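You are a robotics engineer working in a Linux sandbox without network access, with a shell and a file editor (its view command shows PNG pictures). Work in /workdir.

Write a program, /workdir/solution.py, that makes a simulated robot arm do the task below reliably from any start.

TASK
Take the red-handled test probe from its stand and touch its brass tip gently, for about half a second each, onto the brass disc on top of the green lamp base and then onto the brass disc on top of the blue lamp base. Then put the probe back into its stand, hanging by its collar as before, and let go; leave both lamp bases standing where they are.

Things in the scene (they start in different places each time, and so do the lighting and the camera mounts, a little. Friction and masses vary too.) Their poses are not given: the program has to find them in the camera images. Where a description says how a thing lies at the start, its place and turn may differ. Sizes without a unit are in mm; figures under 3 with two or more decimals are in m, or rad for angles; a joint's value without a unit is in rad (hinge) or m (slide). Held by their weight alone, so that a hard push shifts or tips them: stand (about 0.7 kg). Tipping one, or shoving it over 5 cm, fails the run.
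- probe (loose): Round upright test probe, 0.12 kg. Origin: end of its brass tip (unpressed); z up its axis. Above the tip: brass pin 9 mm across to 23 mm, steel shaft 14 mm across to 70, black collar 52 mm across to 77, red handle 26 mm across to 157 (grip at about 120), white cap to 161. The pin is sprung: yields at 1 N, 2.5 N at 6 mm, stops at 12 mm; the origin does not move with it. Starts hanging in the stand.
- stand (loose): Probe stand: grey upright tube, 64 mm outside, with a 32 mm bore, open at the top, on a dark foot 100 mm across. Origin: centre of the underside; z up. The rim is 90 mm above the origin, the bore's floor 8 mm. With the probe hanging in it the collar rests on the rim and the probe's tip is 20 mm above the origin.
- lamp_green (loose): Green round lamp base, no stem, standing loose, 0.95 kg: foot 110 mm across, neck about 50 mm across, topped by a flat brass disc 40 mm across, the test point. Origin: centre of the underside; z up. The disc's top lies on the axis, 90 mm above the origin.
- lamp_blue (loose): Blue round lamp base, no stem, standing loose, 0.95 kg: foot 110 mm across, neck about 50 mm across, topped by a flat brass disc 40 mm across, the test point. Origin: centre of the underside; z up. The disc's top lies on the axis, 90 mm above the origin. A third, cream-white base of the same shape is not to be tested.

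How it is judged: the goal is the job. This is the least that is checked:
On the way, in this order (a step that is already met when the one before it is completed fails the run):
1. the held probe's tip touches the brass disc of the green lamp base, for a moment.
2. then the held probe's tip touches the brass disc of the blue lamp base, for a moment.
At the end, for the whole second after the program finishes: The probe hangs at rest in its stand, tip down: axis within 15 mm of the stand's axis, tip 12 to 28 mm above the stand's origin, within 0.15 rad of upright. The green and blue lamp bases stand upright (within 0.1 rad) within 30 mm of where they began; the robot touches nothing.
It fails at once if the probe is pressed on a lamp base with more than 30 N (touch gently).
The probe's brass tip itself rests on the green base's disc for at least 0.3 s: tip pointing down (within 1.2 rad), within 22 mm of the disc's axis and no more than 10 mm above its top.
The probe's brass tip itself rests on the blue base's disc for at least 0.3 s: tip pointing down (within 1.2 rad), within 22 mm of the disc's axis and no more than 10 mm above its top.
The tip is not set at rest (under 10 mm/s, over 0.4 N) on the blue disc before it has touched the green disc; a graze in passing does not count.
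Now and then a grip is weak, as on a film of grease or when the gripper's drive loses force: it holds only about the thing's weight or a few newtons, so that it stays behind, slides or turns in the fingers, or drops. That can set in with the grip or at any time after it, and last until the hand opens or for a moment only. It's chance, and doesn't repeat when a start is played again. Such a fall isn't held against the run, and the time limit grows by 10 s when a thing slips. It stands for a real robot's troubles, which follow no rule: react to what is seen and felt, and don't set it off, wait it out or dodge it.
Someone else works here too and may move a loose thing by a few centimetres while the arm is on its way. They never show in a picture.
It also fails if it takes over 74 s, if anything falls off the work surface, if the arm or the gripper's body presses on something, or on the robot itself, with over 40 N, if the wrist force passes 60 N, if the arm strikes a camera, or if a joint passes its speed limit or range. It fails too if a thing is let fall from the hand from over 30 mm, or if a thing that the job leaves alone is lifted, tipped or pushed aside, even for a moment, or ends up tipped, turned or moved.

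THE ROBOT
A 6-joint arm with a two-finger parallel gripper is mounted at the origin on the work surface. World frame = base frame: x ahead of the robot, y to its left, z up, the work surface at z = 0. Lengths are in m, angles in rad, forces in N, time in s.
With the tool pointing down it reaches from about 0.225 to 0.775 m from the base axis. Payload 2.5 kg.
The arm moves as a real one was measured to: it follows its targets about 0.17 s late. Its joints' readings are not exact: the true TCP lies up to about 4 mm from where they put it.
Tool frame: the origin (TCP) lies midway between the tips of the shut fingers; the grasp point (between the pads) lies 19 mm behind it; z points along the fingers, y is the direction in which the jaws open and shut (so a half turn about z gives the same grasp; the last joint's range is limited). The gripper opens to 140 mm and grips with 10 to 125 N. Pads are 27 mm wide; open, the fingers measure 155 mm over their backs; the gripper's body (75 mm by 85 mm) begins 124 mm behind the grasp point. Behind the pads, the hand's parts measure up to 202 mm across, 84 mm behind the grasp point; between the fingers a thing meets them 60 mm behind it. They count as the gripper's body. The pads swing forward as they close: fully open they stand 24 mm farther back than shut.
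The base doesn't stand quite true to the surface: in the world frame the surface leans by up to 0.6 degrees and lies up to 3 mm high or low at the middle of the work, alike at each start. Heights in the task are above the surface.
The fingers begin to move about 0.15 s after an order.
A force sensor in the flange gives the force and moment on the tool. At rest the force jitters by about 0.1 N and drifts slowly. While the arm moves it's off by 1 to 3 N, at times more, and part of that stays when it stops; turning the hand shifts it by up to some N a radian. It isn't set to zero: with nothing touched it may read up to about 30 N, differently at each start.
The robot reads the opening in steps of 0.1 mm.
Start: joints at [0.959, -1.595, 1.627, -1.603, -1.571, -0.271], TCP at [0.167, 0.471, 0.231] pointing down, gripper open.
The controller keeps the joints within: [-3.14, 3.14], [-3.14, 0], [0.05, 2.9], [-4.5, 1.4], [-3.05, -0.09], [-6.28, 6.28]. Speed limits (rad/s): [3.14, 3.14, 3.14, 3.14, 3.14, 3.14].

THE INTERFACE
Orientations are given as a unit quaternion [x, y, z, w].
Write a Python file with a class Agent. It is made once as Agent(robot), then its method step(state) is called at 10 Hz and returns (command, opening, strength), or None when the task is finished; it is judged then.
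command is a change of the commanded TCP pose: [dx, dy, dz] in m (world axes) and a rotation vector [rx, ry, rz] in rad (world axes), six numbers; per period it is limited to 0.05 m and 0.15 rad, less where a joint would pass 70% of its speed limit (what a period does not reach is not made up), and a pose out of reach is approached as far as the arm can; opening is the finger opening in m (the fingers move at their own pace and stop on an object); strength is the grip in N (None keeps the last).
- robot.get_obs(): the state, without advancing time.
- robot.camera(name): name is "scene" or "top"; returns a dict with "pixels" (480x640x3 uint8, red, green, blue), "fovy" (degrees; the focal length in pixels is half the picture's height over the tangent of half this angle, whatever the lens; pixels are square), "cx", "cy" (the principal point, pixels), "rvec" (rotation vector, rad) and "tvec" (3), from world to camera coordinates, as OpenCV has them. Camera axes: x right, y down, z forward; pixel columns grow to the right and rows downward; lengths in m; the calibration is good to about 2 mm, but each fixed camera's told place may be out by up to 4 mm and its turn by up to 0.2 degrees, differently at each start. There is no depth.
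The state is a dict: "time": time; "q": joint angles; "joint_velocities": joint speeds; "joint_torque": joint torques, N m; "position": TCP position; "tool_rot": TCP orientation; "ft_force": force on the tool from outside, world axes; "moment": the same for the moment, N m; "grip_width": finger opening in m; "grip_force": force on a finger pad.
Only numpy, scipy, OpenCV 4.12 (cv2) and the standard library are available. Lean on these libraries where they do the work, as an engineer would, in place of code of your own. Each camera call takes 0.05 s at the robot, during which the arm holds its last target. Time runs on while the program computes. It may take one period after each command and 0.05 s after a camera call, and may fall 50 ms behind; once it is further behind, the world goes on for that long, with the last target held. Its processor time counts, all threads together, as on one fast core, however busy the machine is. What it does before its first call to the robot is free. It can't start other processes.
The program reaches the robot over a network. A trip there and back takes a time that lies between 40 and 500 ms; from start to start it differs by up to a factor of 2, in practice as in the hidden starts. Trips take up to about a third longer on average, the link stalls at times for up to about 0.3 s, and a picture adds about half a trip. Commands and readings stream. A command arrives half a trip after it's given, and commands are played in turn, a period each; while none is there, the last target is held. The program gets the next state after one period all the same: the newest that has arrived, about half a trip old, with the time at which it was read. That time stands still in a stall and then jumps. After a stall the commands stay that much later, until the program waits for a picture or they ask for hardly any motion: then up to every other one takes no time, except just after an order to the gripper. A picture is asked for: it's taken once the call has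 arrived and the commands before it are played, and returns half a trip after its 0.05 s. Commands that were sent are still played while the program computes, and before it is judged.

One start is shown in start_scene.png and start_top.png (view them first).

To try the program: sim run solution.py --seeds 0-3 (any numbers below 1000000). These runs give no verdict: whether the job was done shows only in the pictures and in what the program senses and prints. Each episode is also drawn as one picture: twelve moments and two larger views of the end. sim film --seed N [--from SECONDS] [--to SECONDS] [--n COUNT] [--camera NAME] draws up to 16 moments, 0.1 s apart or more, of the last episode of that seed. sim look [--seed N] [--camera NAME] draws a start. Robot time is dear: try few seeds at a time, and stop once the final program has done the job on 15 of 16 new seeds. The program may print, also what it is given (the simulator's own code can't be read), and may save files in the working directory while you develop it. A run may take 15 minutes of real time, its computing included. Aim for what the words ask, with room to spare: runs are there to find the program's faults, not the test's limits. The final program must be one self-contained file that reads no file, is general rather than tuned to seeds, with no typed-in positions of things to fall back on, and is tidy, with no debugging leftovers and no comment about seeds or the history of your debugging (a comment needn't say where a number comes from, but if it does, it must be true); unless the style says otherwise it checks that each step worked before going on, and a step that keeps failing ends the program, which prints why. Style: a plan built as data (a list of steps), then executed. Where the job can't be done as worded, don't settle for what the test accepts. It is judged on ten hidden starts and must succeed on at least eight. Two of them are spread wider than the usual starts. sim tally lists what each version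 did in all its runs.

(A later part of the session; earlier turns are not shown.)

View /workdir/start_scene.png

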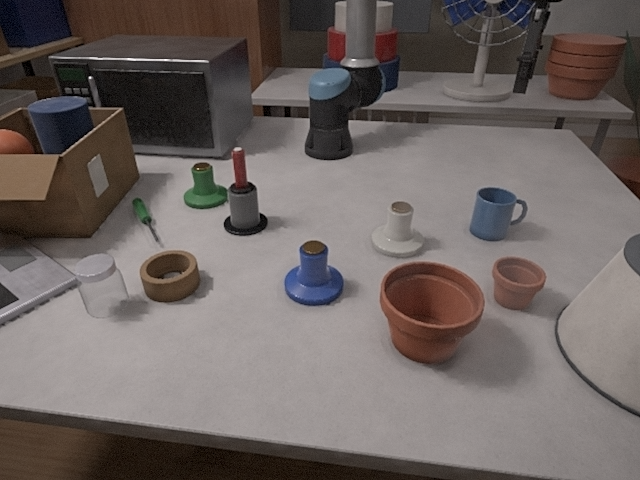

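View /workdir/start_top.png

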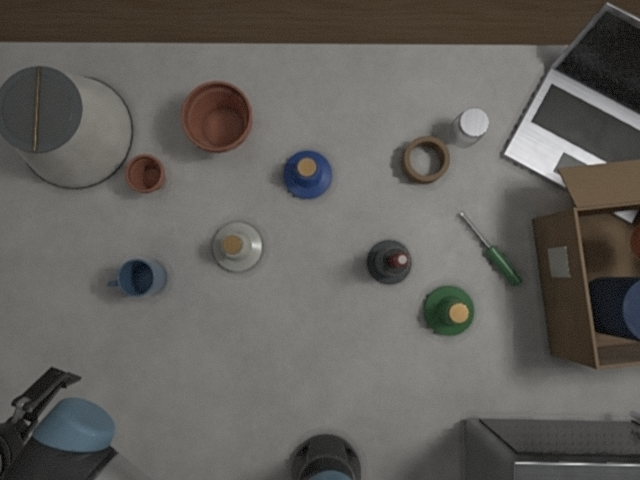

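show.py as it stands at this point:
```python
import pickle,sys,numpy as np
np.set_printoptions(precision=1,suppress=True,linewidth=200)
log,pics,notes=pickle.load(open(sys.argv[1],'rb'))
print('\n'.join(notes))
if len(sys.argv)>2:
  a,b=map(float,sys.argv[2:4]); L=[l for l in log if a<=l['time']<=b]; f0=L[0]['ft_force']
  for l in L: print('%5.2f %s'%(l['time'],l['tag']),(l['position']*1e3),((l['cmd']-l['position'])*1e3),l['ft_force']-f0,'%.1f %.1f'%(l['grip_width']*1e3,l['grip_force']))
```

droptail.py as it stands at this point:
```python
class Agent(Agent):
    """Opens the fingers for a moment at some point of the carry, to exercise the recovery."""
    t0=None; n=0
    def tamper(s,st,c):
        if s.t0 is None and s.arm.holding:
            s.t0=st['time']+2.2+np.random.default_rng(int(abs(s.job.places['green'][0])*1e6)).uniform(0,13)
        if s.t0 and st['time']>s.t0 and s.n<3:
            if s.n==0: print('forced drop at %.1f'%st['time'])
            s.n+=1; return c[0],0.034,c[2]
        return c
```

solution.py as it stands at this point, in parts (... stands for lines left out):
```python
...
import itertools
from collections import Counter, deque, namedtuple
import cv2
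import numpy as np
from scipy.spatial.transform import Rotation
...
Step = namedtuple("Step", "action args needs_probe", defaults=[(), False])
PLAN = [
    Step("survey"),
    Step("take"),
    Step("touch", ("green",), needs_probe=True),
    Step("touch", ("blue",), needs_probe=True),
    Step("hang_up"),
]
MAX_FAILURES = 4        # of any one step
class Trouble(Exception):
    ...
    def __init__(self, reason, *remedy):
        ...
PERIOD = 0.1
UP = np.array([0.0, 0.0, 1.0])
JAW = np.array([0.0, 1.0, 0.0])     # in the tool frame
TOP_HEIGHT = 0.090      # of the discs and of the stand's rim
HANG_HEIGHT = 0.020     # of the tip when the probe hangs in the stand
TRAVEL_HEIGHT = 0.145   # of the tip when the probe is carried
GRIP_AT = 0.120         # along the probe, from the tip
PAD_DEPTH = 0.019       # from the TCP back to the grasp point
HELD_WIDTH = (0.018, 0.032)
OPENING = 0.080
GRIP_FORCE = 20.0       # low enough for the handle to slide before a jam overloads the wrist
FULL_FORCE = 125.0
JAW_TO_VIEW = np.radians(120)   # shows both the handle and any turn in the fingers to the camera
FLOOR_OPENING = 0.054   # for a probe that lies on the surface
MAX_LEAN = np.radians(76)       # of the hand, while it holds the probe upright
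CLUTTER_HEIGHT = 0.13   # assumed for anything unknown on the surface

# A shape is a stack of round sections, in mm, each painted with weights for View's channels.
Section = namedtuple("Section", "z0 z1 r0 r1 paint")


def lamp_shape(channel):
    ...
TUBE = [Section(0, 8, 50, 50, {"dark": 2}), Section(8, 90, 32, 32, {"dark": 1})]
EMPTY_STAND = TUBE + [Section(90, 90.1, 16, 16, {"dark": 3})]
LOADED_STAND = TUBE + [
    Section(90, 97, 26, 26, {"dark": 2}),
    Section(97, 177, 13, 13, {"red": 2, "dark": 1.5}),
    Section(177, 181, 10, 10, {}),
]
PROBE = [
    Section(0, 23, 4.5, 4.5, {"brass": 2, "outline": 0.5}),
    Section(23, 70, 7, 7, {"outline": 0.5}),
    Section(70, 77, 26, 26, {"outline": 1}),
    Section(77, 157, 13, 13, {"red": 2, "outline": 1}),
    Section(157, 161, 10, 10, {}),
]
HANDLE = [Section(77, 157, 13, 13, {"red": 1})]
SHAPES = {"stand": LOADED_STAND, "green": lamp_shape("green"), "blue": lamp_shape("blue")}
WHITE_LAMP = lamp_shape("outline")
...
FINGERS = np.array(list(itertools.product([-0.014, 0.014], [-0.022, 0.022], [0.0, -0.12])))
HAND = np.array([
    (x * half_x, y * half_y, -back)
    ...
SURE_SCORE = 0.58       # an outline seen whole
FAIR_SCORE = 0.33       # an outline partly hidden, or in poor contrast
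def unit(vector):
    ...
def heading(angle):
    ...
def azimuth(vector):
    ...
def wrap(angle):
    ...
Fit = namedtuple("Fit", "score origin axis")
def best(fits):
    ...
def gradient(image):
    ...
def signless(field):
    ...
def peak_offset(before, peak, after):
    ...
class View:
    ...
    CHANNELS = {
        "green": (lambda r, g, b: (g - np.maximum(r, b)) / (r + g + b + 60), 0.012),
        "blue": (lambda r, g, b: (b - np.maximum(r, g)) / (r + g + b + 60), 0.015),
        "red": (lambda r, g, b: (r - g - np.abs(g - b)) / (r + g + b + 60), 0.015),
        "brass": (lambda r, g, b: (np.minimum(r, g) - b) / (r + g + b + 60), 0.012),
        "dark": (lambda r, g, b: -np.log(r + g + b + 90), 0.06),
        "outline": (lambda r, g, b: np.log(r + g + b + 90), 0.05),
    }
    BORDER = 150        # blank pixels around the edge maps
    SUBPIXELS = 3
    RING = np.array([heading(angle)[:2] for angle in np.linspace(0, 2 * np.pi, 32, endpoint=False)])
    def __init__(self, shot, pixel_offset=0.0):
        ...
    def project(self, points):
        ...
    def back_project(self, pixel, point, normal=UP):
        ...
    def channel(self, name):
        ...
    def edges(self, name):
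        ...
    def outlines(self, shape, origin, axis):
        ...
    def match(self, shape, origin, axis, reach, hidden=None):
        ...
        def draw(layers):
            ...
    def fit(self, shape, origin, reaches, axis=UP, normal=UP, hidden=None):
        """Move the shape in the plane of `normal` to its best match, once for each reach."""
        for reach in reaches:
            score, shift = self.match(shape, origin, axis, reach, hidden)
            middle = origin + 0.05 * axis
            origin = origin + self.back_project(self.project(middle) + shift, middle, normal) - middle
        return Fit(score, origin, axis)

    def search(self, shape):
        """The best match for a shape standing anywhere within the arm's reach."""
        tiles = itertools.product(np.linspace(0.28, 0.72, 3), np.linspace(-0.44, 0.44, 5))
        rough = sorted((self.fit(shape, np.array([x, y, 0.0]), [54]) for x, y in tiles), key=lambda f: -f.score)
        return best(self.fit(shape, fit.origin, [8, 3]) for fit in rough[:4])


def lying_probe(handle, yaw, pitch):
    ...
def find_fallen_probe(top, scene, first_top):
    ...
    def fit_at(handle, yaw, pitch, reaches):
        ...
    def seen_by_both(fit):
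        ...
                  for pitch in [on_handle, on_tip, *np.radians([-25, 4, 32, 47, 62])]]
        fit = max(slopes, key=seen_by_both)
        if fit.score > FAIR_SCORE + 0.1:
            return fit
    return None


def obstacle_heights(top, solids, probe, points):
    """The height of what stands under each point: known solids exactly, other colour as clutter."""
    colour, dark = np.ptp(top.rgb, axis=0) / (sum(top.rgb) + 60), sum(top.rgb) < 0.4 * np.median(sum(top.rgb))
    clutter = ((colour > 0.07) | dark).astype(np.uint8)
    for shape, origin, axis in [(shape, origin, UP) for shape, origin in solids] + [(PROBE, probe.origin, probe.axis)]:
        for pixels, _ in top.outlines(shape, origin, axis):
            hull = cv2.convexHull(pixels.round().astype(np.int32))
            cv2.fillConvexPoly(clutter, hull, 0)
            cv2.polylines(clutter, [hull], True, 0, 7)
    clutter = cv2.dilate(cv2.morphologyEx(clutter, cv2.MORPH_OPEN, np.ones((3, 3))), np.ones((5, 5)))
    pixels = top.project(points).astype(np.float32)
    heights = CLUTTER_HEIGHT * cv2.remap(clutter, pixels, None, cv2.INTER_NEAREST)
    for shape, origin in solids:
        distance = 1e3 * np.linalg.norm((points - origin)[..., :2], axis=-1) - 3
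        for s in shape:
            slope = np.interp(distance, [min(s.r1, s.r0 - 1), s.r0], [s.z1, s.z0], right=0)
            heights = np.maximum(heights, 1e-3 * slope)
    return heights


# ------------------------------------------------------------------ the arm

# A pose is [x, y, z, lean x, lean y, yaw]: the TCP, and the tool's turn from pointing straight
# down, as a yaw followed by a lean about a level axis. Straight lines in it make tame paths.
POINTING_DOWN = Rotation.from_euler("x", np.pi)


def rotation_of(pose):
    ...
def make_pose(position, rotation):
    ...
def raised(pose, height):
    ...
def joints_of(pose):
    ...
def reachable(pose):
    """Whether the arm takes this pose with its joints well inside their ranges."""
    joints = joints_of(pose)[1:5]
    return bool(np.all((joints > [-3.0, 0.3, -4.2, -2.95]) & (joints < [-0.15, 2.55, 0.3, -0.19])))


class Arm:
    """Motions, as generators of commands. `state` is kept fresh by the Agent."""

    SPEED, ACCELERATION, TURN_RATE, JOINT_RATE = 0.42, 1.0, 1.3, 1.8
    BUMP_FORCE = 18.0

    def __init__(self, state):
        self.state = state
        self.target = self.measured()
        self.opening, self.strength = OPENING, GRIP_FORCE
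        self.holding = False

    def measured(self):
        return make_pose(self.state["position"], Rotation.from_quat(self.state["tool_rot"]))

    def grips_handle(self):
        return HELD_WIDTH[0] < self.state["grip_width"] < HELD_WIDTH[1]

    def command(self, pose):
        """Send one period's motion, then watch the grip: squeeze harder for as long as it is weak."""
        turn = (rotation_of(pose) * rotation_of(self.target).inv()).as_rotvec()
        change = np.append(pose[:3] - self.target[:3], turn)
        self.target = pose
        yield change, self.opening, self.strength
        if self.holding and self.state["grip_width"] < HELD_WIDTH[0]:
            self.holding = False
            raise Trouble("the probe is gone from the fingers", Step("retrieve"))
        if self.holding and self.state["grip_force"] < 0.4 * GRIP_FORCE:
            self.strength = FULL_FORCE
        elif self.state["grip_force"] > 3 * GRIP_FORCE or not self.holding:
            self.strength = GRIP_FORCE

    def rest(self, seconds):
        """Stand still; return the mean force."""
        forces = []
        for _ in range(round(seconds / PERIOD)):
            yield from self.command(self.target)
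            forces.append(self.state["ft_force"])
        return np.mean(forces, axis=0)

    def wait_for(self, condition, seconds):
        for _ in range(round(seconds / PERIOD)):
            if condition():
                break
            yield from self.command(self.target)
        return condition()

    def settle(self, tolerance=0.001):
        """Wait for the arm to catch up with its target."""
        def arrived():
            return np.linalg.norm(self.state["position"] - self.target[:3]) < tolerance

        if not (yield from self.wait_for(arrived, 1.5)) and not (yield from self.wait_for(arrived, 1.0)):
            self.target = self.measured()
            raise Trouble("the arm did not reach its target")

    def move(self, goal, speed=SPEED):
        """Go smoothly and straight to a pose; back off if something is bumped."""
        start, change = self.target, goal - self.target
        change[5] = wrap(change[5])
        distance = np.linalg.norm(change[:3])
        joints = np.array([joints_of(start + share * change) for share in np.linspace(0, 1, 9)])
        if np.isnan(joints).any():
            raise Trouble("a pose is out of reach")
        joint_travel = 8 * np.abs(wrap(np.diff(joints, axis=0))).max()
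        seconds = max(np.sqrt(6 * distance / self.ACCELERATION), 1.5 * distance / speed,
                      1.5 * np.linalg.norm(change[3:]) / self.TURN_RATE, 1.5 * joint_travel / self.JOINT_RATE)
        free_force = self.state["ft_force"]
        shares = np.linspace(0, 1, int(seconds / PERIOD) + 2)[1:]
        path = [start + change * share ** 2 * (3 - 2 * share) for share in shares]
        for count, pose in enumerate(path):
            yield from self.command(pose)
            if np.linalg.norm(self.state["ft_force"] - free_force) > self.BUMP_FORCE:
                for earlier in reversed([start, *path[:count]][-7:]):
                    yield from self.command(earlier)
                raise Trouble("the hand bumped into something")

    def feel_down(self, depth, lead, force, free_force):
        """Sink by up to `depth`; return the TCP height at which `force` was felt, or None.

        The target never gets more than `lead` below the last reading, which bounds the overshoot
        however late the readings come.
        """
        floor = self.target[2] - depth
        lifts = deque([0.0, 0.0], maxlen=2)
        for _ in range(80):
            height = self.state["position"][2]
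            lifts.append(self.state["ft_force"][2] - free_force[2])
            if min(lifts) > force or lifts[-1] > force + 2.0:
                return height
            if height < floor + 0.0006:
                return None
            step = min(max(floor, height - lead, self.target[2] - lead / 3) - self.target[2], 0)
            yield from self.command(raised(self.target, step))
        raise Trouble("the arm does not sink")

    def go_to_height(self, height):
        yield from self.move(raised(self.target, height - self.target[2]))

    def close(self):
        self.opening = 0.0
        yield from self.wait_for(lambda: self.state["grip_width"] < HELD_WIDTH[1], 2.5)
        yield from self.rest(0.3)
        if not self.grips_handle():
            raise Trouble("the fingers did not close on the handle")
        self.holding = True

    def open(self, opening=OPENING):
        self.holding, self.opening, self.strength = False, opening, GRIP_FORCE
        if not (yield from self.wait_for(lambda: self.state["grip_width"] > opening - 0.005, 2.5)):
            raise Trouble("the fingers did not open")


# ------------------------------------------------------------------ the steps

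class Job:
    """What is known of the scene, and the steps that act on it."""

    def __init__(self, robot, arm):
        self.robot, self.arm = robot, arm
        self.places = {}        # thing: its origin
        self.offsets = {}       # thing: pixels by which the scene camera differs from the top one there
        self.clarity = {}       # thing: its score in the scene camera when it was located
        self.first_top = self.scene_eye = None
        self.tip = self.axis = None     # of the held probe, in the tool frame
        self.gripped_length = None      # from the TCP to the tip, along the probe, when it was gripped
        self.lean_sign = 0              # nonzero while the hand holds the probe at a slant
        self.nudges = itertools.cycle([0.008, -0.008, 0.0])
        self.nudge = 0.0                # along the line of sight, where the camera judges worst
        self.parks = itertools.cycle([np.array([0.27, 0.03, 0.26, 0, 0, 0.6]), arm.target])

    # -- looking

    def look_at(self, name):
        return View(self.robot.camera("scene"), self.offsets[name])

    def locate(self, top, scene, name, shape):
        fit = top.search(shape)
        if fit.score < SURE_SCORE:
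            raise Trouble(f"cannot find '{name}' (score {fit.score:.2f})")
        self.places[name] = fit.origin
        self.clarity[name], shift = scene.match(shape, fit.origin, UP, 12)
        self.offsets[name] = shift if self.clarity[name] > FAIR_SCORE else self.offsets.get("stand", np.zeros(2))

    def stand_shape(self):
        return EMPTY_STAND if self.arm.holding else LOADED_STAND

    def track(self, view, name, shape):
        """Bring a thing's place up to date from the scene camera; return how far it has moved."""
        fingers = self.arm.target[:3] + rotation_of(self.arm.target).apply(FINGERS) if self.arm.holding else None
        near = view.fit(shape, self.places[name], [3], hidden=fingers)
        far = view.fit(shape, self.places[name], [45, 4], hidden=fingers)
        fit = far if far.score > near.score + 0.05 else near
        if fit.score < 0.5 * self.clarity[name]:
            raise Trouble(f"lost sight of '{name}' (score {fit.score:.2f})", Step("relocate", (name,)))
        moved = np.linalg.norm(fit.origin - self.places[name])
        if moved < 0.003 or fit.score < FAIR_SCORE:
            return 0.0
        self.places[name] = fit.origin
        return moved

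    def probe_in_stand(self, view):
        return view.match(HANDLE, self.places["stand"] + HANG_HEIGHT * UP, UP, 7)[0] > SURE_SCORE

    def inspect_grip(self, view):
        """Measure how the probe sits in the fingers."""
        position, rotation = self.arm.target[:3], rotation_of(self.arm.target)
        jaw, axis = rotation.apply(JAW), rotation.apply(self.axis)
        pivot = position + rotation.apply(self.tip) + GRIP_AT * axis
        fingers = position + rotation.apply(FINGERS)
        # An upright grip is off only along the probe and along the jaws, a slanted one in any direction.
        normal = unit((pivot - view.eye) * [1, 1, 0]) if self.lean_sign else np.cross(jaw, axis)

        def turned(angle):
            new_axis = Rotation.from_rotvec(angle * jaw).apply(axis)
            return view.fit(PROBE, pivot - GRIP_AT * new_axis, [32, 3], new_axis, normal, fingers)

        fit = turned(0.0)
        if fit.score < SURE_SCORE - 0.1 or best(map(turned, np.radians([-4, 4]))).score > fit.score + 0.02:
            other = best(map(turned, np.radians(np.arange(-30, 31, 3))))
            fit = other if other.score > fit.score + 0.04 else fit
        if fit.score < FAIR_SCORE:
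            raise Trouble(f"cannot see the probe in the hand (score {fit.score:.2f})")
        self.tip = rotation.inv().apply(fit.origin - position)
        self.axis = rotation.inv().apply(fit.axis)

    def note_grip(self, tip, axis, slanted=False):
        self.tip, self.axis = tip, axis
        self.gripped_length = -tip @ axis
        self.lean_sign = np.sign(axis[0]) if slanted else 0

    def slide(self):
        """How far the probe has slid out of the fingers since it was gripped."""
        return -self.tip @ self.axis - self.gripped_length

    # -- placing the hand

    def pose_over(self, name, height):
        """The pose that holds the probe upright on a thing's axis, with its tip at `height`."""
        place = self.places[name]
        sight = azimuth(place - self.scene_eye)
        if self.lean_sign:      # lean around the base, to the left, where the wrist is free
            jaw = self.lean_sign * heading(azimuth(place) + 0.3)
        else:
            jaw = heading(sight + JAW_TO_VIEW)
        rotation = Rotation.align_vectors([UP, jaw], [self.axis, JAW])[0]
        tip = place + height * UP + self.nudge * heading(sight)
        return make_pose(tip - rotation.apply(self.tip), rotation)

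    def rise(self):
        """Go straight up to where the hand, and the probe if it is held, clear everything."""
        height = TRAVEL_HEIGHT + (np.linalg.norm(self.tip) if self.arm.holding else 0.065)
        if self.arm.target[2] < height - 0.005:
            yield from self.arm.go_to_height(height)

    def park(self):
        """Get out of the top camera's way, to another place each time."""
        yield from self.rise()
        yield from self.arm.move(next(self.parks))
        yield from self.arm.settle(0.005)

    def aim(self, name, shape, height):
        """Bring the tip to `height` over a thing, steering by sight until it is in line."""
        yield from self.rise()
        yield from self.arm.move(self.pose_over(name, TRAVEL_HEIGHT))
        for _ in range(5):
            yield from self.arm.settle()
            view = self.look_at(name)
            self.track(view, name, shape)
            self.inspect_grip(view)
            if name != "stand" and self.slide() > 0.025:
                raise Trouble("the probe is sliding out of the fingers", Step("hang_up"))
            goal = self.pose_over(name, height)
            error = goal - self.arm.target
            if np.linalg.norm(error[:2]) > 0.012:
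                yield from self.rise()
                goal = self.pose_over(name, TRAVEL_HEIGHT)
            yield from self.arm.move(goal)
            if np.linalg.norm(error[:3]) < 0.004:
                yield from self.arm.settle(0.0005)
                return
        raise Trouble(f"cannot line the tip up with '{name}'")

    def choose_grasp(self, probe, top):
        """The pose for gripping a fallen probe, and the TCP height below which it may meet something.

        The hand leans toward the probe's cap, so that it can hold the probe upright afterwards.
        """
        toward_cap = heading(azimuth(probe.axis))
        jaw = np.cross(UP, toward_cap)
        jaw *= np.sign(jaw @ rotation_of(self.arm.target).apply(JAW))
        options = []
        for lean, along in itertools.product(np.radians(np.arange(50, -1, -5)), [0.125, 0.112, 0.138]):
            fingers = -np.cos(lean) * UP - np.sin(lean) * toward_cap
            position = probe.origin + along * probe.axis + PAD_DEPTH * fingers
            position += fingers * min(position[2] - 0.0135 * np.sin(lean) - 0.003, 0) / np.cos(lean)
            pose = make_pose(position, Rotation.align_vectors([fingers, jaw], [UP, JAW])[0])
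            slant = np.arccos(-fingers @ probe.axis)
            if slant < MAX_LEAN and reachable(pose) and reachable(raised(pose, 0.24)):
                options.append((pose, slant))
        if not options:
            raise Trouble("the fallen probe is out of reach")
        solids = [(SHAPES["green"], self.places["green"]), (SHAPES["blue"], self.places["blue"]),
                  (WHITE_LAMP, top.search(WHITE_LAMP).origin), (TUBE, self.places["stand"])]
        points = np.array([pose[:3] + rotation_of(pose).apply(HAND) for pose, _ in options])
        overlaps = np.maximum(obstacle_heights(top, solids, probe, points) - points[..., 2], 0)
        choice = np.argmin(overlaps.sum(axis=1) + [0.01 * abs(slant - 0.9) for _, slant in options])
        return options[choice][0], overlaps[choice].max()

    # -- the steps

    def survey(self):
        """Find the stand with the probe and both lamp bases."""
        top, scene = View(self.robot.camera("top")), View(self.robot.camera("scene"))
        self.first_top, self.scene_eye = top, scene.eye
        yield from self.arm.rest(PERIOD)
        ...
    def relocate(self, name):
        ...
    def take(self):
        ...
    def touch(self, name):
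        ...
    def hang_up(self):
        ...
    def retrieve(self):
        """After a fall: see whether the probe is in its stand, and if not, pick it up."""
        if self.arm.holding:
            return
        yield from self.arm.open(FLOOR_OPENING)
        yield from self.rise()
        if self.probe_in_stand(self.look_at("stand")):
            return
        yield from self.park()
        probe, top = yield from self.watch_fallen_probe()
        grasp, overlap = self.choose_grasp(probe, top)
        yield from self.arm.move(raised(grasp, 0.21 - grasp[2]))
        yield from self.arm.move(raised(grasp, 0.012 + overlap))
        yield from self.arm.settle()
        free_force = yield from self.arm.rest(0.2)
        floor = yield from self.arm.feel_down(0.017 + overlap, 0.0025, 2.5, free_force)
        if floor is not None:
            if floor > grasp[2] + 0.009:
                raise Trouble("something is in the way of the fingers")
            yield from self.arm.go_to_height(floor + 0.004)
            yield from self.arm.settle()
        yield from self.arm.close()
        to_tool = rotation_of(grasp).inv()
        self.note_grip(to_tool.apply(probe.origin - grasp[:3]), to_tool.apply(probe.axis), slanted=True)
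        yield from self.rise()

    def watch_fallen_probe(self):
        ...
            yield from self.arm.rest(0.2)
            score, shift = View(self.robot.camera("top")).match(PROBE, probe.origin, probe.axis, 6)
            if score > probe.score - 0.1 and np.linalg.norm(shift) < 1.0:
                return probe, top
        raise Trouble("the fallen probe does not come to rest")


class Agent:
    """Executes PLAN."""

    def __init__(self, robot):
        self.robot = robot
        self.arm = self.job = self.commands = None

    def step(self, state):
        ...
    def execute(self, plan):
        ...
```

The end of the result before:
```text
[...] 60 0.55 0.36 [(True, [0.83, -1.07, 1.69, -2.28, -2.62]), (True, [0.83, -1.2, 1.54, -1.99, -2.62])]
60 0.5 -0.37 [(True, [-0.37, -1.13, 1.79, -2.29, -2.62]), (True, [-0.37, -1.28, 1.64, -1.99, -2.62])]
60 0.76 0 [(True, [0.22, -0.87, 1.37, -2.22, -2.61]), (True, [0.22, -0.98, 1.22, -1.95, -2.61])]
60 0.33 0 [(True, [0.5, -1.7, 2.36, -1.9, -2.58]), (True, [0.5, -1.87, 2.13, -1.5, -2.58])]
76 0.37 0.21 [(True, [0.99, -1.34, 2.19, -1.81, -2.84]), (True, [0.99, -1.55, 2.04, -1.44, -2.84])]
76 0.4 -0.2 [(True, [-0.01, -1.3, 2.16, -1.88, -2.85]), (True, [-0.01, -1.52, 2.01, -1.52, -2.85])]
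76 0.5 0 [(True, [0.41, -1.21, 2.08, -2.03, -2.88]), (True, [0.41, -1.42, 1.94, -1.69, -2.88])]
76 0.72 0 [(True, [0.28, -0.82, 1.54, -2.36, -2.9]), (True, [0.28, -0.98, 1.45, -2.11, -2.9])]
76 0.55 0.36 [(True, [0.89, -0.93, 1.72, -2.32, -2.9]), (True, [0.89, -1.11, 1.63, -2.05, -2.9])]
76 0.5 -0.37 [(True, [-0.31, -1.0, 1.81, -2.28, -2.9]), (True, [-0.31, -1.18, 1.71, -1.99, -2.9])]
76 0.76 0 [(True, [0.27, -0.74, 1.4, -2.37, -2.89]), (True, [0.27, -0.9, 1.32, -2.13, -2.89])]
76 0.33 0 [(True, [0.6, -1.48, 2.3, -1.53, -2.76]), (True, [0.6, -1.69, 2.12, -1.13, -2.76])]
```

```bash
cd /workdir; python3 - <<'E'
s=open('solution.py').read()
def rep(a,b):
    global s
    assert s.count(a)==1,(s.count(a),a)
    s=s.replace(a,b)
rep('''    def search(self, shape):''','''    def erase(self, shape, origin, axis=UP):
        """Paint a shape over with the picture's usual colour."""
        hulls = [cv2.convexHull(pixels.round().astype(np.int32)) for pixels, _ in self.outlines(shape, origin, axis)]
        for plane in self.rgb:
            usual = float(np.median(plane[::8, ::8]))
            for hull in hulls:
                cv2.fillConvexPoly(plane, hull, usual)
            cv2.polylines(plane, hulls, True, usual, 7)
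        self.edge_maps.clear()

    def search(self, shape):''')
a=s.index('def obstacle_heights'); b=s.index('# ------------------------------------------------------------------ the arm')
s=s[:a]+'''class Obstacles:
    """What stands around a fallen probe: known solids exactly, anything else coloured or dark as clutter."""

    def __init__(self, shot, places, probe):
        self.top = View(shot)
        self.top.erase(PROBE, probe.origin, probe.axis)
        self.solids = [(TUBE if name == "stand" else SHAPES[name], origin) for name, origin in places.items()]
        for solid in self.solids:
            self.top.erase(*solid)
        self.solids.append((WHITE_LAMP, self.top.search(WHITE_LAMP).origin))
        self.top.erase(*self.solids[-1])
        light = sum(self.top.rgb)
        clutter = (np.ptp(self.top.rgb, axis=0) > 0.07 * (light + 60)) | (light < 0.4 * np.median(light))
        clutter = cv2.morphologyEx(clutter.astype(np.uint8), cv2.MORPH_OPEN, np.ones((3, 3)))
        self.clutter = cv2.dilate(clutter, np.ones((5, 5)))

    def overlaps(self, points):
        """How far each point of an (n, m, 3) array lies below the top of what stands there."""
        pixels = self.top.project(points).astype(np.float32)
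        heights = CLUTTER_HEIGHT * cv2.remap(self.clutter, pixels, None, cv2.INTER_NEAREST)
        for shape, origin in self.solids:
            distance = 1e3 * np.linalg.norm((points - origin)[..., :2], axis=-1) - 3
            for s in shape:
                profile = np.interp(distance, [min(s.r1, s.r0 - 1), s.r0], [s.z1, s.z0], right=0)
                heights = np.maximum(heights, 1e-3 * profile)
        return np.maximum(heights - points[..., 2], 0)

    def clear_spot(self):
        """A place within easy reach that has the most room around it."""
        spots = np.array([(x, y, 0.02) for x in np.arange(0.36, 0.62, 0.03) for y in np.arange(-0.3, 0.31, 0.03)])
        around = np.array([r * heading(a) for r in (0.02, 0.04, 0.06, 0.08, 0.1, 0.13) for a in np.arange(0, 6.2, 0.25)])
        weights = 1 / np.linalg.norm(around, axis=1) ** 2
        return spots[np.argmin(self.overlaps(spots[:, None] + around) @ weights)]


'''+s[b:]
rep('''jaw = self.lean_sign * heading(azimuth(place) + 0.3)''','''jaw = -self.lean_sign * heading(azimuth(place) + 0.3)''')
a=s.index('    def choose_grasp'); b=s.index('    # -- the steps\n')
s=s[:a]+'''    def choose_grasp(self, probe, obstacles):
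        """The pose for gripping a fallen probe, and how far above it the hand may meet something.

        The hand leans toward the probe's cap, so that it can hold the probe upright afterwards.
        """
        toward_cap = heading(azimuth(probe.axis))
        jaw = np.cross(UP, toward_cap)
        jaw *= np.sign(jaw @ rotation_of(self.arm.target).apply(JAW))
        poses, costs = [], []
        for lean, along in itertools.product(np.radians(np.arange(50, -1, -5)), [0.125, 0.112, 0.138]):
            fingers = -np.cos(lean) * UP - np.sin(lean) * toward_cap
            position = probe.origin + along * probe.axis + PAD_DEPTH * fingers
            position += fingers * min(position[2] - 0.0135 * np.sin(lean) - 0.003, 0) / np.cos(lean)
            pose = make_pose(position, Rotation.align_vectors([fingers, jaw], [UP, JAW])[0])
            slant = np.arccos(-fingers @ probe.axis)
            if reachable(pose) and reachable(raised(pose, 0.24)):
                poses.append(pose)
                costs.append(0.01 * slant + 0.03 * (slant > MAX_SLANT))
        if not poses:
            raise Trouble("the fallen probe is out of reach")
        overlaps = obstacles.overlaps(np.array([pose[:3] + rotation_of(pose).apply(HAND) for pose in poses]))
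        choice = np.argmin(overlaps.sum(axis=1) + costs)
        return poses[choice], overlaps[choice].max()

    def feel_for_surface(self, pose, margin):
        """Lower the hand to about `pose`, ending just clear of the surface under the fingertips."""
        yield from self.arm.move(raised(pose, 0.008 + margin))
        yield from self.arm.settle()
        free_force = yield from self.arm.rest(0.2)
        surface = yield from self.arm.feel_down(0.018 + margin, 0.0025, 2.5, free_force)
        if surface is not None and surface > pose[2] + 0.009:
            raise Trouble("something is in the way of the fingers")
        yield from self.arm.go_to_height(pose[2] if surface is None else surface + 0.0045)
        yield from self.arm.settle()

    def lay_down(self, spot, height):
        """Lay the probe as it was picked up, but across the arm's reach, where the hand can lean over it."""
        pose = self.arm.target
        turn = Rotation.from_euler("z", azimuth(spot) + np.pi / 2 - azimuth(rotation_of(pose).apply(self.axis)))
        goal = make_pose([*spot[:2], pose[2]], turn * rotation_of(pose))
        yield from self.arm.move(goal)
        yield from self.arm.go_to_height(height + 0.014)
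        yield from self.arm.settle()
        free_force = yield from self.arm.rest(0.2)
        yield from self.arm.feel_down(0.020, 0.0025, 2.0, free_force)
        yield from self.arm.open(FLOOR_OPENING)

'''+s[b:]
a=s.index('        probe, top = yield from self.watch'); b=s.index('class Agent:')
s=s[:a]+'''        probe, shot, (clarity, shift) = yield from self.watch_fallen_probe()
        obstacles = Obstacles(shot, self.places, probe)
        grasp, overlap = self.choose_grasp(probe, obstacles)
        yield from self.arm.move(raised(grasp, 0.21 - grasp[2]))
        new_shift = self.look_at("stand").match(PROBE, probe.origin, probe.axis, 30)[1]
        if clarity > SURE_SCORE and np.linalg.norm(new_shift - shift) > 3:
            raise Trouble("the fallen probe has moved")
        yield from self.feel_for_surface(grasp, overlap)
        yield from self.arm.close()
        to_tool, grip_height = rotation_of(grasp).inv(), self.arm.target[2]
        self.note_grip(to_tool.apply(probe.origin - grasp[:3]), to_tool.apply(probe.axis), slanted=True)
        yield from self.rise()
        if np.arccos(-self.axis[2]) > MAX_SLANT:
            yield from self.lay_down(obstacles.clear_spot(), grip_height)
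            raise Trouble("the probe had to be turned before it can be held upright")

    def watch_fallen_probe(self):
        """Wait until the probe lies still; return its fit, the top picture and its match in the scene picture."""
        for _ in range(5):
            top, scene = View(self.robot.camera("top")), self.look_at("stand")
            probe = find_fallen_probe(top, scene, self.first_top)
            if probe is None:
                raise Trouble("cannot find the fallen probe")
            yield from self.arm.rest(0.2)
            shot = self.robot.camera("top")
            score, shift = View(shot).match(PROBE, probe.origin, probe.axis, 6)
            if score > probe.score - 0.1 and np.linalg.norm(shift) < 1.0:
                return probe, shot, scene.match(PROBE, probe.origin, probe.axis, 6)
        raise Trouble("the fallen probe does not come to rest")


'''+s[b:]
rep('''MAX_LEAN = np.radians(76)       # of the hand, while it holds the probe upright''','''MAX_SLANT = np.radians(72)      # between hand and probe, for the wrist to clear things when the probe is upright''')
rep('''        free_force = self.state["ft_force"]
        shares''','''        limit = max(self.BUMP_FORCE, self.load() + 5)
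        shares''')
rep('''if np.linalg.norm(self.state["ft_force"] - free_force) > self.BUMP_FORCE:''','''if self.load() > limit:''')
rep('''        self.holding = False

    def measured(self):''','''        self.holding = False
        self.force_offset = np.array(state["ft_force"])     # follows the sensor's drift slowly

    def load(self):
        return np.linalg.norm(self.state["ft_force"] - self.force_offset)

    def measured(self):''')
rep('''        yield change, self.opening, self.strength
''','''        yield change, self.opening, self.strength
        self.force_offset += np.clip(self.state["ft_force"] - self.force_offset, -0.4, 0.4)
''')
open('solution.py','w').write(s)
E
cat > droptail.py <<'E'
class Agent(Agent):
    """Opens the fingers for a moment at some point of the carry, to exercise the recovery."""
    left=None; n=0
    def tamper(s,st,c):
        if s.left is None and s.arm.holding:
            s.left=int(np.random.default_rng(int(abs(s.job.places['green'][0])*1e6)).uniform(3,50))
        if s.left is not None and s.arm.holding and st['position'][2]>0.235 and np.linalg.norm(c[0][:2])>0: s.left-=1
        if s.left is not None and s.left<=0 and s.n<3:
            if s.n==0: print('forced drop at %.1f'%st['time'])
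            s.n+=1; return c[0],0.032,20.
        return c
E
cat solution.py devtail.py > dev.py; cat dev.py droptail.py > drop.py; sim run drop.py --seeds 11-16; for f in $(ls -t logs/r*|head -6); do echo $f; python3 show.py $f | grep -e fallen; done
```

```text
seed 11: stopped at 74.00 s: out of time (74.0 s, 1.0 s of it while the program computed)
  peaks (forces smoothed over 0.04 s; joint_speed as a share of its limit): {'wrist_N': 2.83, 'joint_speed': 0.4}
  printed:
    0.5 s, survey: done
    6.9 s, take: done
    13.1 s, touch green: done
    forced drop at 13.8
    14.6 s, touch blue: the probe is gone from the fingers
    29.6 s, retrieve: the arm does not sink
    46.7 s, retrieve: the arm does not sink
    62.0 s, retrieve: the arm does not sink
seed 12: ran (31.15 s)
  peaks (forces smoothed over 0.04 s; joint_speed as a share of its limit): {'wrist_N': 14.22, 'joint_speed': 0.42}
  printed:
    0.5 s, survey: done
    6.3 s, take: done
    forced drop at 8.6
    13.2 s, touch green: done
    19.6 s, touch blue: done
    29.6 s, hang_up: done
    /workdir/logs/r18947.pkl grip force [  0.   21.1 121.8] max moved 0.0
seed 13: ran (57.63 s, 0.12 s of it while the program computed)
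  peaks (forces smoothed over 0.04 s; joint_speed as a share of its limit): {'wrist_N': 56.64, 'joint_speed': 0.34}
  printed:
    0.5 s, survey: done
    6.7 s, take: done
    forced drop at 8.9
    12.2 s, touch green: the arm did not reach its target
    15.5 s, touch green: the arm did not reach its target
    16.2 s, touch green: the probe is sliding out of the fingers
    28.3 s, hang_up: done
    32.4 s, take: done
    38.8 s, touch green: done
    45.5 s, touch blue: done
    56.0 s, hang_up: done
    /workdir/logs/r18948.pkl grip force [ 0.  19.8 20. ] max moved 0.0
seed 14: ran (31.97 s, 0.19 s of it while the program computed)
  peaks (forces smoothed over 0.04 s; joint_speed as a share of its limit): {'wrist_N': 18.01, 'joint_speed': 0.37}
  printed:
    0.5 s, survey: done
    7.1 s, take: done
    forced drop at 9.4
    13.9 s, touch green: done
    20.3 s, touch blue: done
    30.4 s, hang_up: done
    /workdir/logs/r18946.pkl grip force [  0.   20.1 121.9] max moved 0.0
seed 15: ran (22.82 s, 0.2 s of it while the program computed)
  peaks (forces smoothed over 0.04 s; joint_speed as a share of its limit): {'wrist_N': 1.98, 'joint_speed': 0.38}
  printed:
    0.4 s, survey: done
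    6.9 s, take: done
    13.2 s, touch green: done
    18.8 s, touch blue: done
    forced drop at 20.1
    20.7 s, hang_up: the probe is gone from the fingers
    21.2 s, retrieve: done
    21.2 s, hang_up: done
    /workdir/logs/r21798.pkl grip force [ 0. 22. 22.] max moved 0.0
seed 16: ran (30.04 s, 0.18 s of it while the program computed)
  peaks (forces smoothed over 0.04 s; joint_speed as a share of its limit): {'wrist_N': 15.51, 'joint_speed': 0.4}
  printed:
    0.4 s, survey: done
    6.7 s, take: done
    12.6 s, touch green: done
    forced drop at 14.9
    19.7 s, touch blue: done
    28.5 s, hang_up: done
    /workdir/logs/r21844.pkl grip force [  0.  20. 122.] max moved 0.0
seed 11 drawn, picture: /workdir/pics/film_32_11.png
seed 12 drawn, picture: /workdir/pics/film_32_12.png
seed 13 drawn, picture: /workdir/pics/film_32_13.png
seed 14 drawn, picture: /workdir/pics/film_32_14.png
seed 15 drawn, picture: /workdir/pics/film_32_15.png
seed 16 drawn, picture: /workdir/pics/film_32_16.png
6 run
logs/r21844.pkl
logs/r21798.pkl
logs/r18948.pkl
logs/r18946.pkl
logs/r18947.pkl
logs/r13497.pkl
19.9 fallen sc 0.68 org [430. -57.  38.] yaw 76 pitch -9 grasp [455.  44.  12.] lean 40 overlap 0
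```

```bash
cd /workdir; python3 show.py logs/r18948.pkl 8 16.5 | cut -c1-110 | head -90; sim film --seed 13 --from 8.5 --to 16 --n 12; sim film --seed 11 --from 13.5 --to 29 --n 12
```

View /workdir/pics/film_32_11.png

```text
3.0 track stand 0.0 sc 0.83
3.0 in stand 0.83
4.4 track stand 0.0 sc 0.83
6.7 grip tip [ -0.    3.5 101.4] tilt 0 sc [0.7  0.69 0.63]
8.9 track green 0.0 sc 0.62
8.9 grip tip [  0.    1.6 101.4] tilt 0 sc [0.82 0.74 0.74]
16.2 track green 0.0 sc 0.63
16.2 grip tip [  0.    1.3 128.4] tilt 0 sc [0.83 0.75 0.75]
18.8 track stand 0.0 sc 0.85
18.8 grip tip [  0.    3.1 128. ] tilt 0 sc [0.74 0.74 0.69]
20.0 track stand 0.0 sc 0.85
20.0 grip tip [  0.    3.5 128.5] tilt 0 sc [0.78 0.74 0.71]
26.4 track stand 0.0 sc 0.86
28.3 track stand 0.0 sc 0.83
28.3 in stand 0.84
28.7 track stand 0.0 sc 0.83
28.7 in stand 0.84
30.0 track stand 0.0 sc 0.83
32.4 grip tip [ -0.    3.5 101.4] tilt 0 sc [0.7  0.7  0.63]
34.4 track green 0.0 sc 0.63
34.4 grip tip [ -0.    1.8 101.2] tilt 0 sc [0.81 0.74 0.74]
35.7 track green 0.0 sc 0.60
35.7 grip tip [ -0.    1.6 101. ] tilt 0 sc [0.74 0.68 0.7 ]
38.8 track green 0.0 sc 0.62
41.1 track blue 0.0 sc 0.79
41.1 grip tip [ -0.    5.2 102.6] tilt -0 sc [0.77 0.72 0.67]
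42.4 track blue 0.0 sc 0.78
42.4 grip tip [ -0.    5.4 102.4] tilt -0 sc [0.66 0.65 0.63]
45.5 track blue 0.0 sc 0.78
47.1 track stand 0.0 sc 0.86
47.1 grip tip [ -0.    3.9 101.2] tilt -0 sc [0.67 0.68 0.61]
48.3 track stand 0.0 sc 0.84
48.3 grip tip [ -0.    4.  101.3] tilt 0 sc [0.77 0.73 0.72]
54.1 track stand 0.0 sc 0.85
56.0 track stand 0.0 sc 0.83
56.0 in stand 0.84
 8.09 H [542.2 235.4 246.4] [ -1.8 103.    0. ] [0. 0. 0.] 25.4 20.0
 8.19 H [541.9 266.1 246.4] [-1.6 85.2 -0. ] [ 1.   1.6 -0.2] 25.4 20.0
 8.29 H [541.5 294.2 246.4] [-1.3 61.6 -0. ] [ 0.8  1.8 -1. ] 25.4 20.0
 8.37 H [541.2 312.6 246.4] [-1.  43.2 -0. ] [ 0.2  1.5 -0.6] 25.4 20.0
 8.49 H [540.7 336.6 246.3] [-0.5 19.2  0.1] [ 0.2  1.3 -0.6] 25.4 19.9
 8.59 H [540.4 348.2 246.2] [-0.1  7.6  0.2] [ 0.5  1.7 -1.1] 25.4 19.9
 8.68 H [540.2 353.1 246.2] [0.  2.7 0.2] [ 1.3  0.9 -0.1] 25.4 19.9
 8.76 H [540.2 354.7 246.2] [0.  1.1 0.2] [ 0.3 -0.1  0.1] 25.4 19.9
 8.88 H [540.2 355.5 246.2] [ 0.1  0.1 -3.6] [ 0.3  0.6 -0.2] 25.4 19.9
 9.22 H [540.2 355.8 246.3] [  0.2  -0.5 -12.8] [ 0.9  0.6 -0.2] 25.4 19.9
 9.32 H [540.2 355.8 246.1] [  0.2  -0.9 -24.8] [ 0.6  0.3 -0.5] 25.4 19.9
 9.43 H [540.4 355.7 243.9] [  0.2  -1.2 -34.5] [0.6 0.2 1.1] 31.2 0.0
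 9.53 H [540.5 355.5 237.9] [  0.1  -1.4 -37.8] [ 0.9 -0.4  2. ] 32.0 0.0
 9.62 H [540.6 355.2 229.1] [  0.1  -1.3 -32.7] [1.  1.3 2. ] 32.0 0.0
 9.73 H [540.7 354.8 217.1] [  0.   -0.8 -20.7] [0.7 2.  1. ] 24.5 24.4
 9.83 H [540.7 354.5 207.1] [ -0.   -0.5 -10.7] [1.3 2.2 3.6] 20.2 122.6
 9.93 H [541.7 354.7 203.2] [-1.1 -0.7 -6.8] [-1.7  0.  41. ] 20.4 126.4
10.03 H [542.5 354.8 202.7] [-1.8 -0.9 -6.3] [-3.8 -0.7 53. ] 20.4 127.7
10.12 H [542.6 354.8 202.5] [-2.  -0.9 -6.1] [-4.  -0.5 56.5] 20.4 128.0
10.22 H [542.7 354.9 202.5] [-2.  -0.9 -6.1] [-4.2 -0.3 57. ] 20.4 128.1
10.32 H [542.7 354.9 202.5] [-2.  -0.9 -6.1] [-4.3 -0.3 57.2] 20.4 128.1
10.43 H [542.7 354.9 202.5] [-2.  -0.9 -6.1] [-4.5 -0.6 57.1] 20.4 128.1
10.53 H [542.7 354.9 202.5] [-2.  -0.9 -6.1] [-4.7 -0.8 57.5] 20.4 128.1
10.63 H [542.7 354.9 202.5] [-2.  -0.9 -6.1] [-4.2 -0.8 57.5] 20.4 128.1
10.73 H [542.7 354.9 202.5] [-2.  -0.9 -6.1] [-4.5 -0.8 57.2] 20.4 128.1
10.82 H [542.7 354.9 202.5] [-2.  -0.9 -6.1] [-4.3 -0.5 57.5] 20.4 128.1
10.88 H [542.7 354.9 202.5] [-2.  -0.9 -6.1] [-4.7 -0.6 57.1] 20.4 128.1
11.03 H [542.7 354.9 202.5] [-2.  -0.9 -6.1] [-4.6 -1.  57.5] 20.4 128.1
11.13 H [542.7 354.9 202.5] [-2.  -0.9 -6.1] [-4.3 -0.9 57.3] 20.4 128.1
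11.22 H [542.7 354.9 202.5] [-2.  -0.9 -6.1] [-4.5 -0.7 57.8] 20.4 128.1
11.33 H [542.7 354.9 202.5] [-2.  -0.9 -6.1] [-4.4 -0.5 57.1] 20.4 128.1
11.43 H [542.7 354.9 202.5] [-2.  -0.9 -6.1] [-4.4 -1.1 57.3] 20.4 128.1
11.53 H [542.7 354.9 202.5] [-2.  -0.9 -6.1] [-4.4 -0.8 57.5] 20.4 128.1
11.62 H [542.7 354.9 202.5] [-2.  -0.9 -6.1] [-4.8 -0.4 57.3] 20.4 128.1
11.71 H [542.7 354.9 202.5] [-2.  -0.9 -6.1] [-4.8 -0.7 57.2] 20.4 128.1
11.81 H [542.7 354.9 202.5] [-2.  -0.9 -6.1] [-4.7 -0.9 57.6] 20.4 128.1
11.93 H [542.7 354.9 202.5] [-2.  -0.9 -6.1] [-4.2 -0.5 57.2] 20.4 128.1
12.03 H [542.7 354.9 202.5] [-2.  -0.9 -6.1] [-4.6 -0.6 57.6] 20.4 128.1
12.12 H [542.7 354.9 202.5] [-2.  -0.9 -6.1] [-4.4 -0.9 57.2] 20.4 128.1
12.22 H [542.7 354.9 202.5] [0.  0.  3.3] [-4.5 -0.8 57.3] 20.4 128.1
12.32 H [542.7 354.9 202.5] [ 0.   0.  11.4] [-4.5 -0.8 57.4] 20.4 128.1
12.43 H [542.7 354.9 202.5] [ 0.  0. 22.] [-4.7 -0.7 56.8] 20.4 128.1
12.53 H [542.4 354.8 203. ] [ 0.4  0.1 32. ] [-3.7 -0.2 44.2] 20.4 127.3
12.62 H [541.4 354.5 204.6] [ 1.3  0.4 38.6] [-0.6  1.3 12.6] 20.2 123.8
12.72 H [540.7 354.1 209.2] [ 2.   0.7 37.2] [0.4 2.6 1.5] 20.2 122.9
12.82 H [540.8 354.  218.2] [ 0.9  0.4 28.2] [ 1.2  0.7 -0.7] 20.2 122.6
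12.93 H [540.8 354.  227.5] [-0.1 -0.  18.9] [0.2 0.9 0.4] 20.2 122.6
13.03 H [540.8 354.  234.7] [-0.1 -0.  11.6] [0.4 0.8 0.2] 20.2 122.6
13.13 H [540.4 353.8 238.6] [0.3 0.1 7.8] [ 0.6  0.3 -0. ] 20.2 122.5
13.23 H [539.5 353.5 239.7] [1.1 0.5 6.7] [ 1.1  0.2 -0.5] 20.2 122.3
13.32 H [539.  353.2 240. ] [1.7 0.7 6.3] [ 1.1  0.2 -0.6] 20.2 122.3
13.43 H [538.7 353.1 240.1] [1.9 0.9 6.2] [ 1.5  0.4 -0.6] 20.2 122.2
13.51 H [538.7 353.1 240.2] [2.  0.9 6.2] [ 1.3  0.3 -0.4] 20.2 122.2
13.51 H [538.7 353.1 240.2] [2.  0.9 6.2] [ 1.3  0.3 -0.4] 20.2 122.2
picture: /workdir/pics/part_0_13.png
picture: /workdir/pics/part_1_11.png
```

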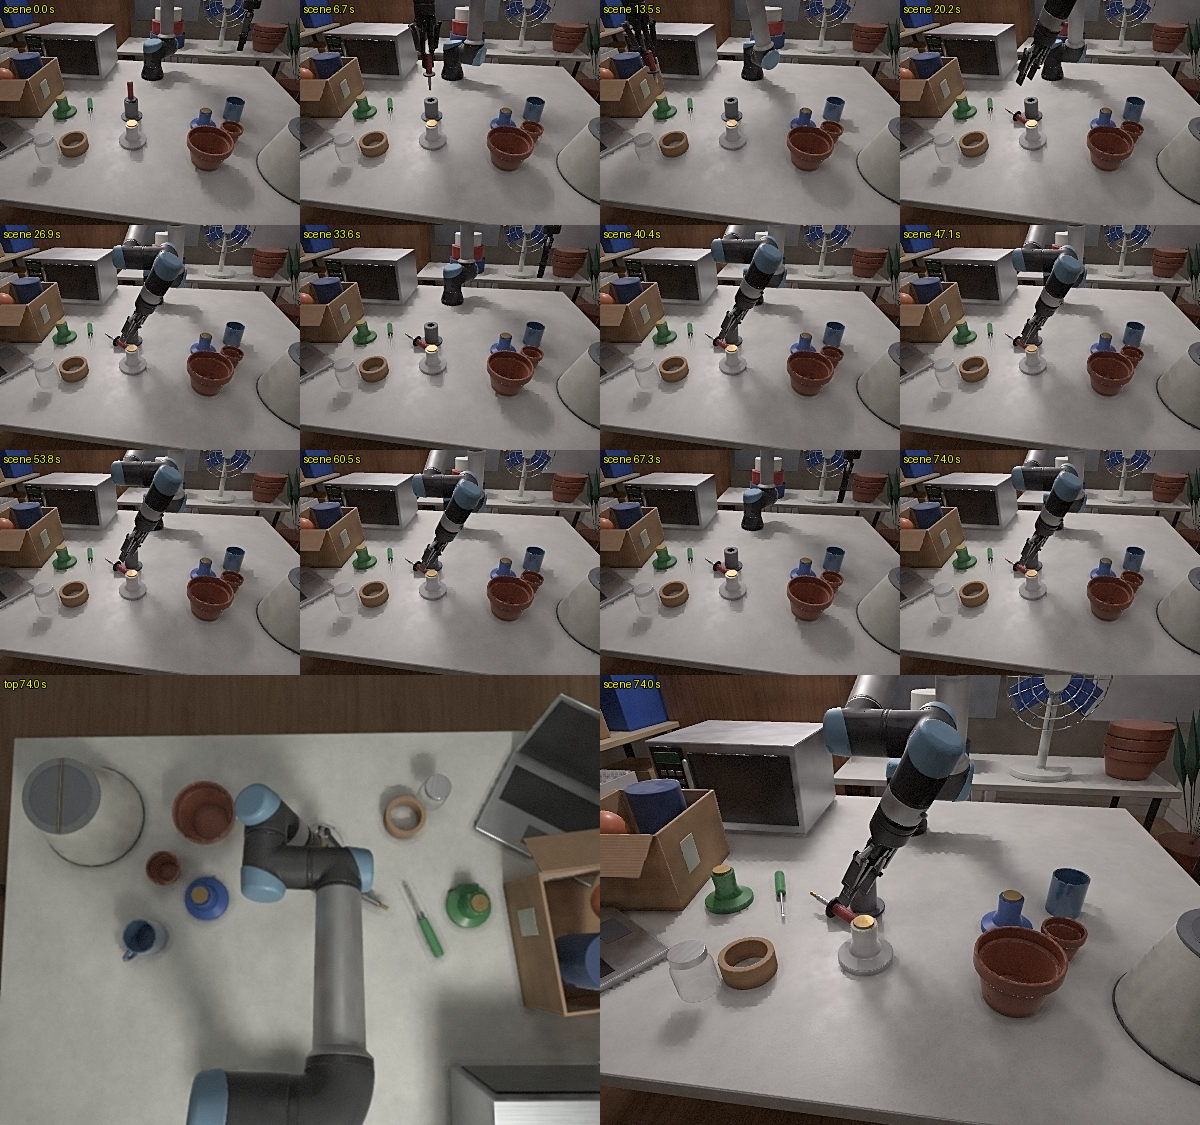

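```bash
cd /workdir; sim film --seed 11 --from 17 --to 29 --n 4 --camera top
cat > mu.py <<'E'
exec(open('/workdir/solution.py').read())
class Job(Job):
    def slide_test(s):
        s.arm.strength=12.
        yield from s.arm.move(s.pose_over('stand',HANG_HEIGHT+.002)); yield from s.arm.settle()
        f=yield from s.arm.rest(.3); out=[]
        for i in range(22):
            if s.arm.load()>45: break
            yield from s.arm.command(raised(s.arm.target,-.0005)); out.append(round(float(s.arm.state['ft_force'][2]-f[2]),1))
        print(out, s.arm.state['grip_force']); yield from s.arm.open()
GRIP_FORCE=12.
PLAN[2:]=[Step('slide_test')]
E
python3 - <<'E'
s=open('/workdir/mu.py').read().split('\n',1)[1]
open('/workdir/mu.py','w').write(open('/workdir/solution.py').read()+s)
E
sim run mu.py --seeds 20-23 | grep -v done
```

```bash
cd /workdir; ls -t pics/part* | head -1
```

```text
picture: /workdir/pics/part_2_11.png
seed 20: ran (12.69 s, 0.17 s of it while the program computed)
  peaks (forces smoothed over 0.04 s; joint_speed as a share of its limit): {'wrist_N': 45.4, 'joint_speed': 0.34}
  printed:
    [-0.1, 0.4, 0.1, 0.2, -0.3, 4.0, 10.1, 17.8, 26.7, 32.1, 35.3, 34.5, 35.5, 37.1, 37.9, 42.6, 41.9, 40.1, 43.7, 45.6, 40.0, 42.4] 19.273789823055267
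seed 21: ran (12.82 s, 0.13 s of it while the program computed)
  peaks (forces smoothed over 0.04 s; joint_speed as a share of its limit): {'wrist_N': 40.73, 'joint_speed': 0.28}
  printed:
    [0.2, 0.0, -0.3, 0.1, 4.0, 9.2, 14.1, 19.6, 24.2, 29.1, 33.1, 37.3, 37.0, 40.2, 34.8, 34.8, 34.8, 41.1, 39.7, 36.8, 37.2, 40.0] 19.24333781003952
seed 22: ran (12.26 s, 0.12 s of it while the program computed)
  peaks (forces smoothed over 0.04 s; joint_speed as a share of its limit): {'wrist_N': 42.52, 'joint_speed': 0.32}
  printed:
    [-0.0, 0.1, -0.2, -0.6, -0.3, -0.4, 3.7, 9.8, 15.7, 22.9, 26.6, 29.4, 36.7, 39.1, 40.1, 37.5, 36.5, 37.8, 42.4, 36.9, 38.7, 40.4] 19.38307285308838
seed 23: ran (12.43 s, 0.13 s of it while the program computed)
  peaks (forces smoothed over 0.04 s; joint_speed as a share of its limit): {'wrist_N': 38.76, 'joint_speed': 0.31}
  printed:
    [0.2, 0.1, -0.0, 0.2, 0.1, 0.5, -0.5, 6.2, 13.0, 19.2, 23.2, 30.9, 33.9, 34.3, 32.6, 33.7, 34.7, 35.9, 37.3, 37.8, 34.2, 36.3] 18.60066533088684
seed 20 drawn, picture: /workdir/pics/film_36_20.png
seed 21 drawn, picture: /workdir/pics/film_36_21.png
seed 22 drawn, picture: /workdir/pics/film_36_22.png
seed 23 drawn, picture: /workdir/pics/film_36_23.png
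4 run
```

```text
pics/part_2_11.png
```

View /workdir/pics/part_2_11.png

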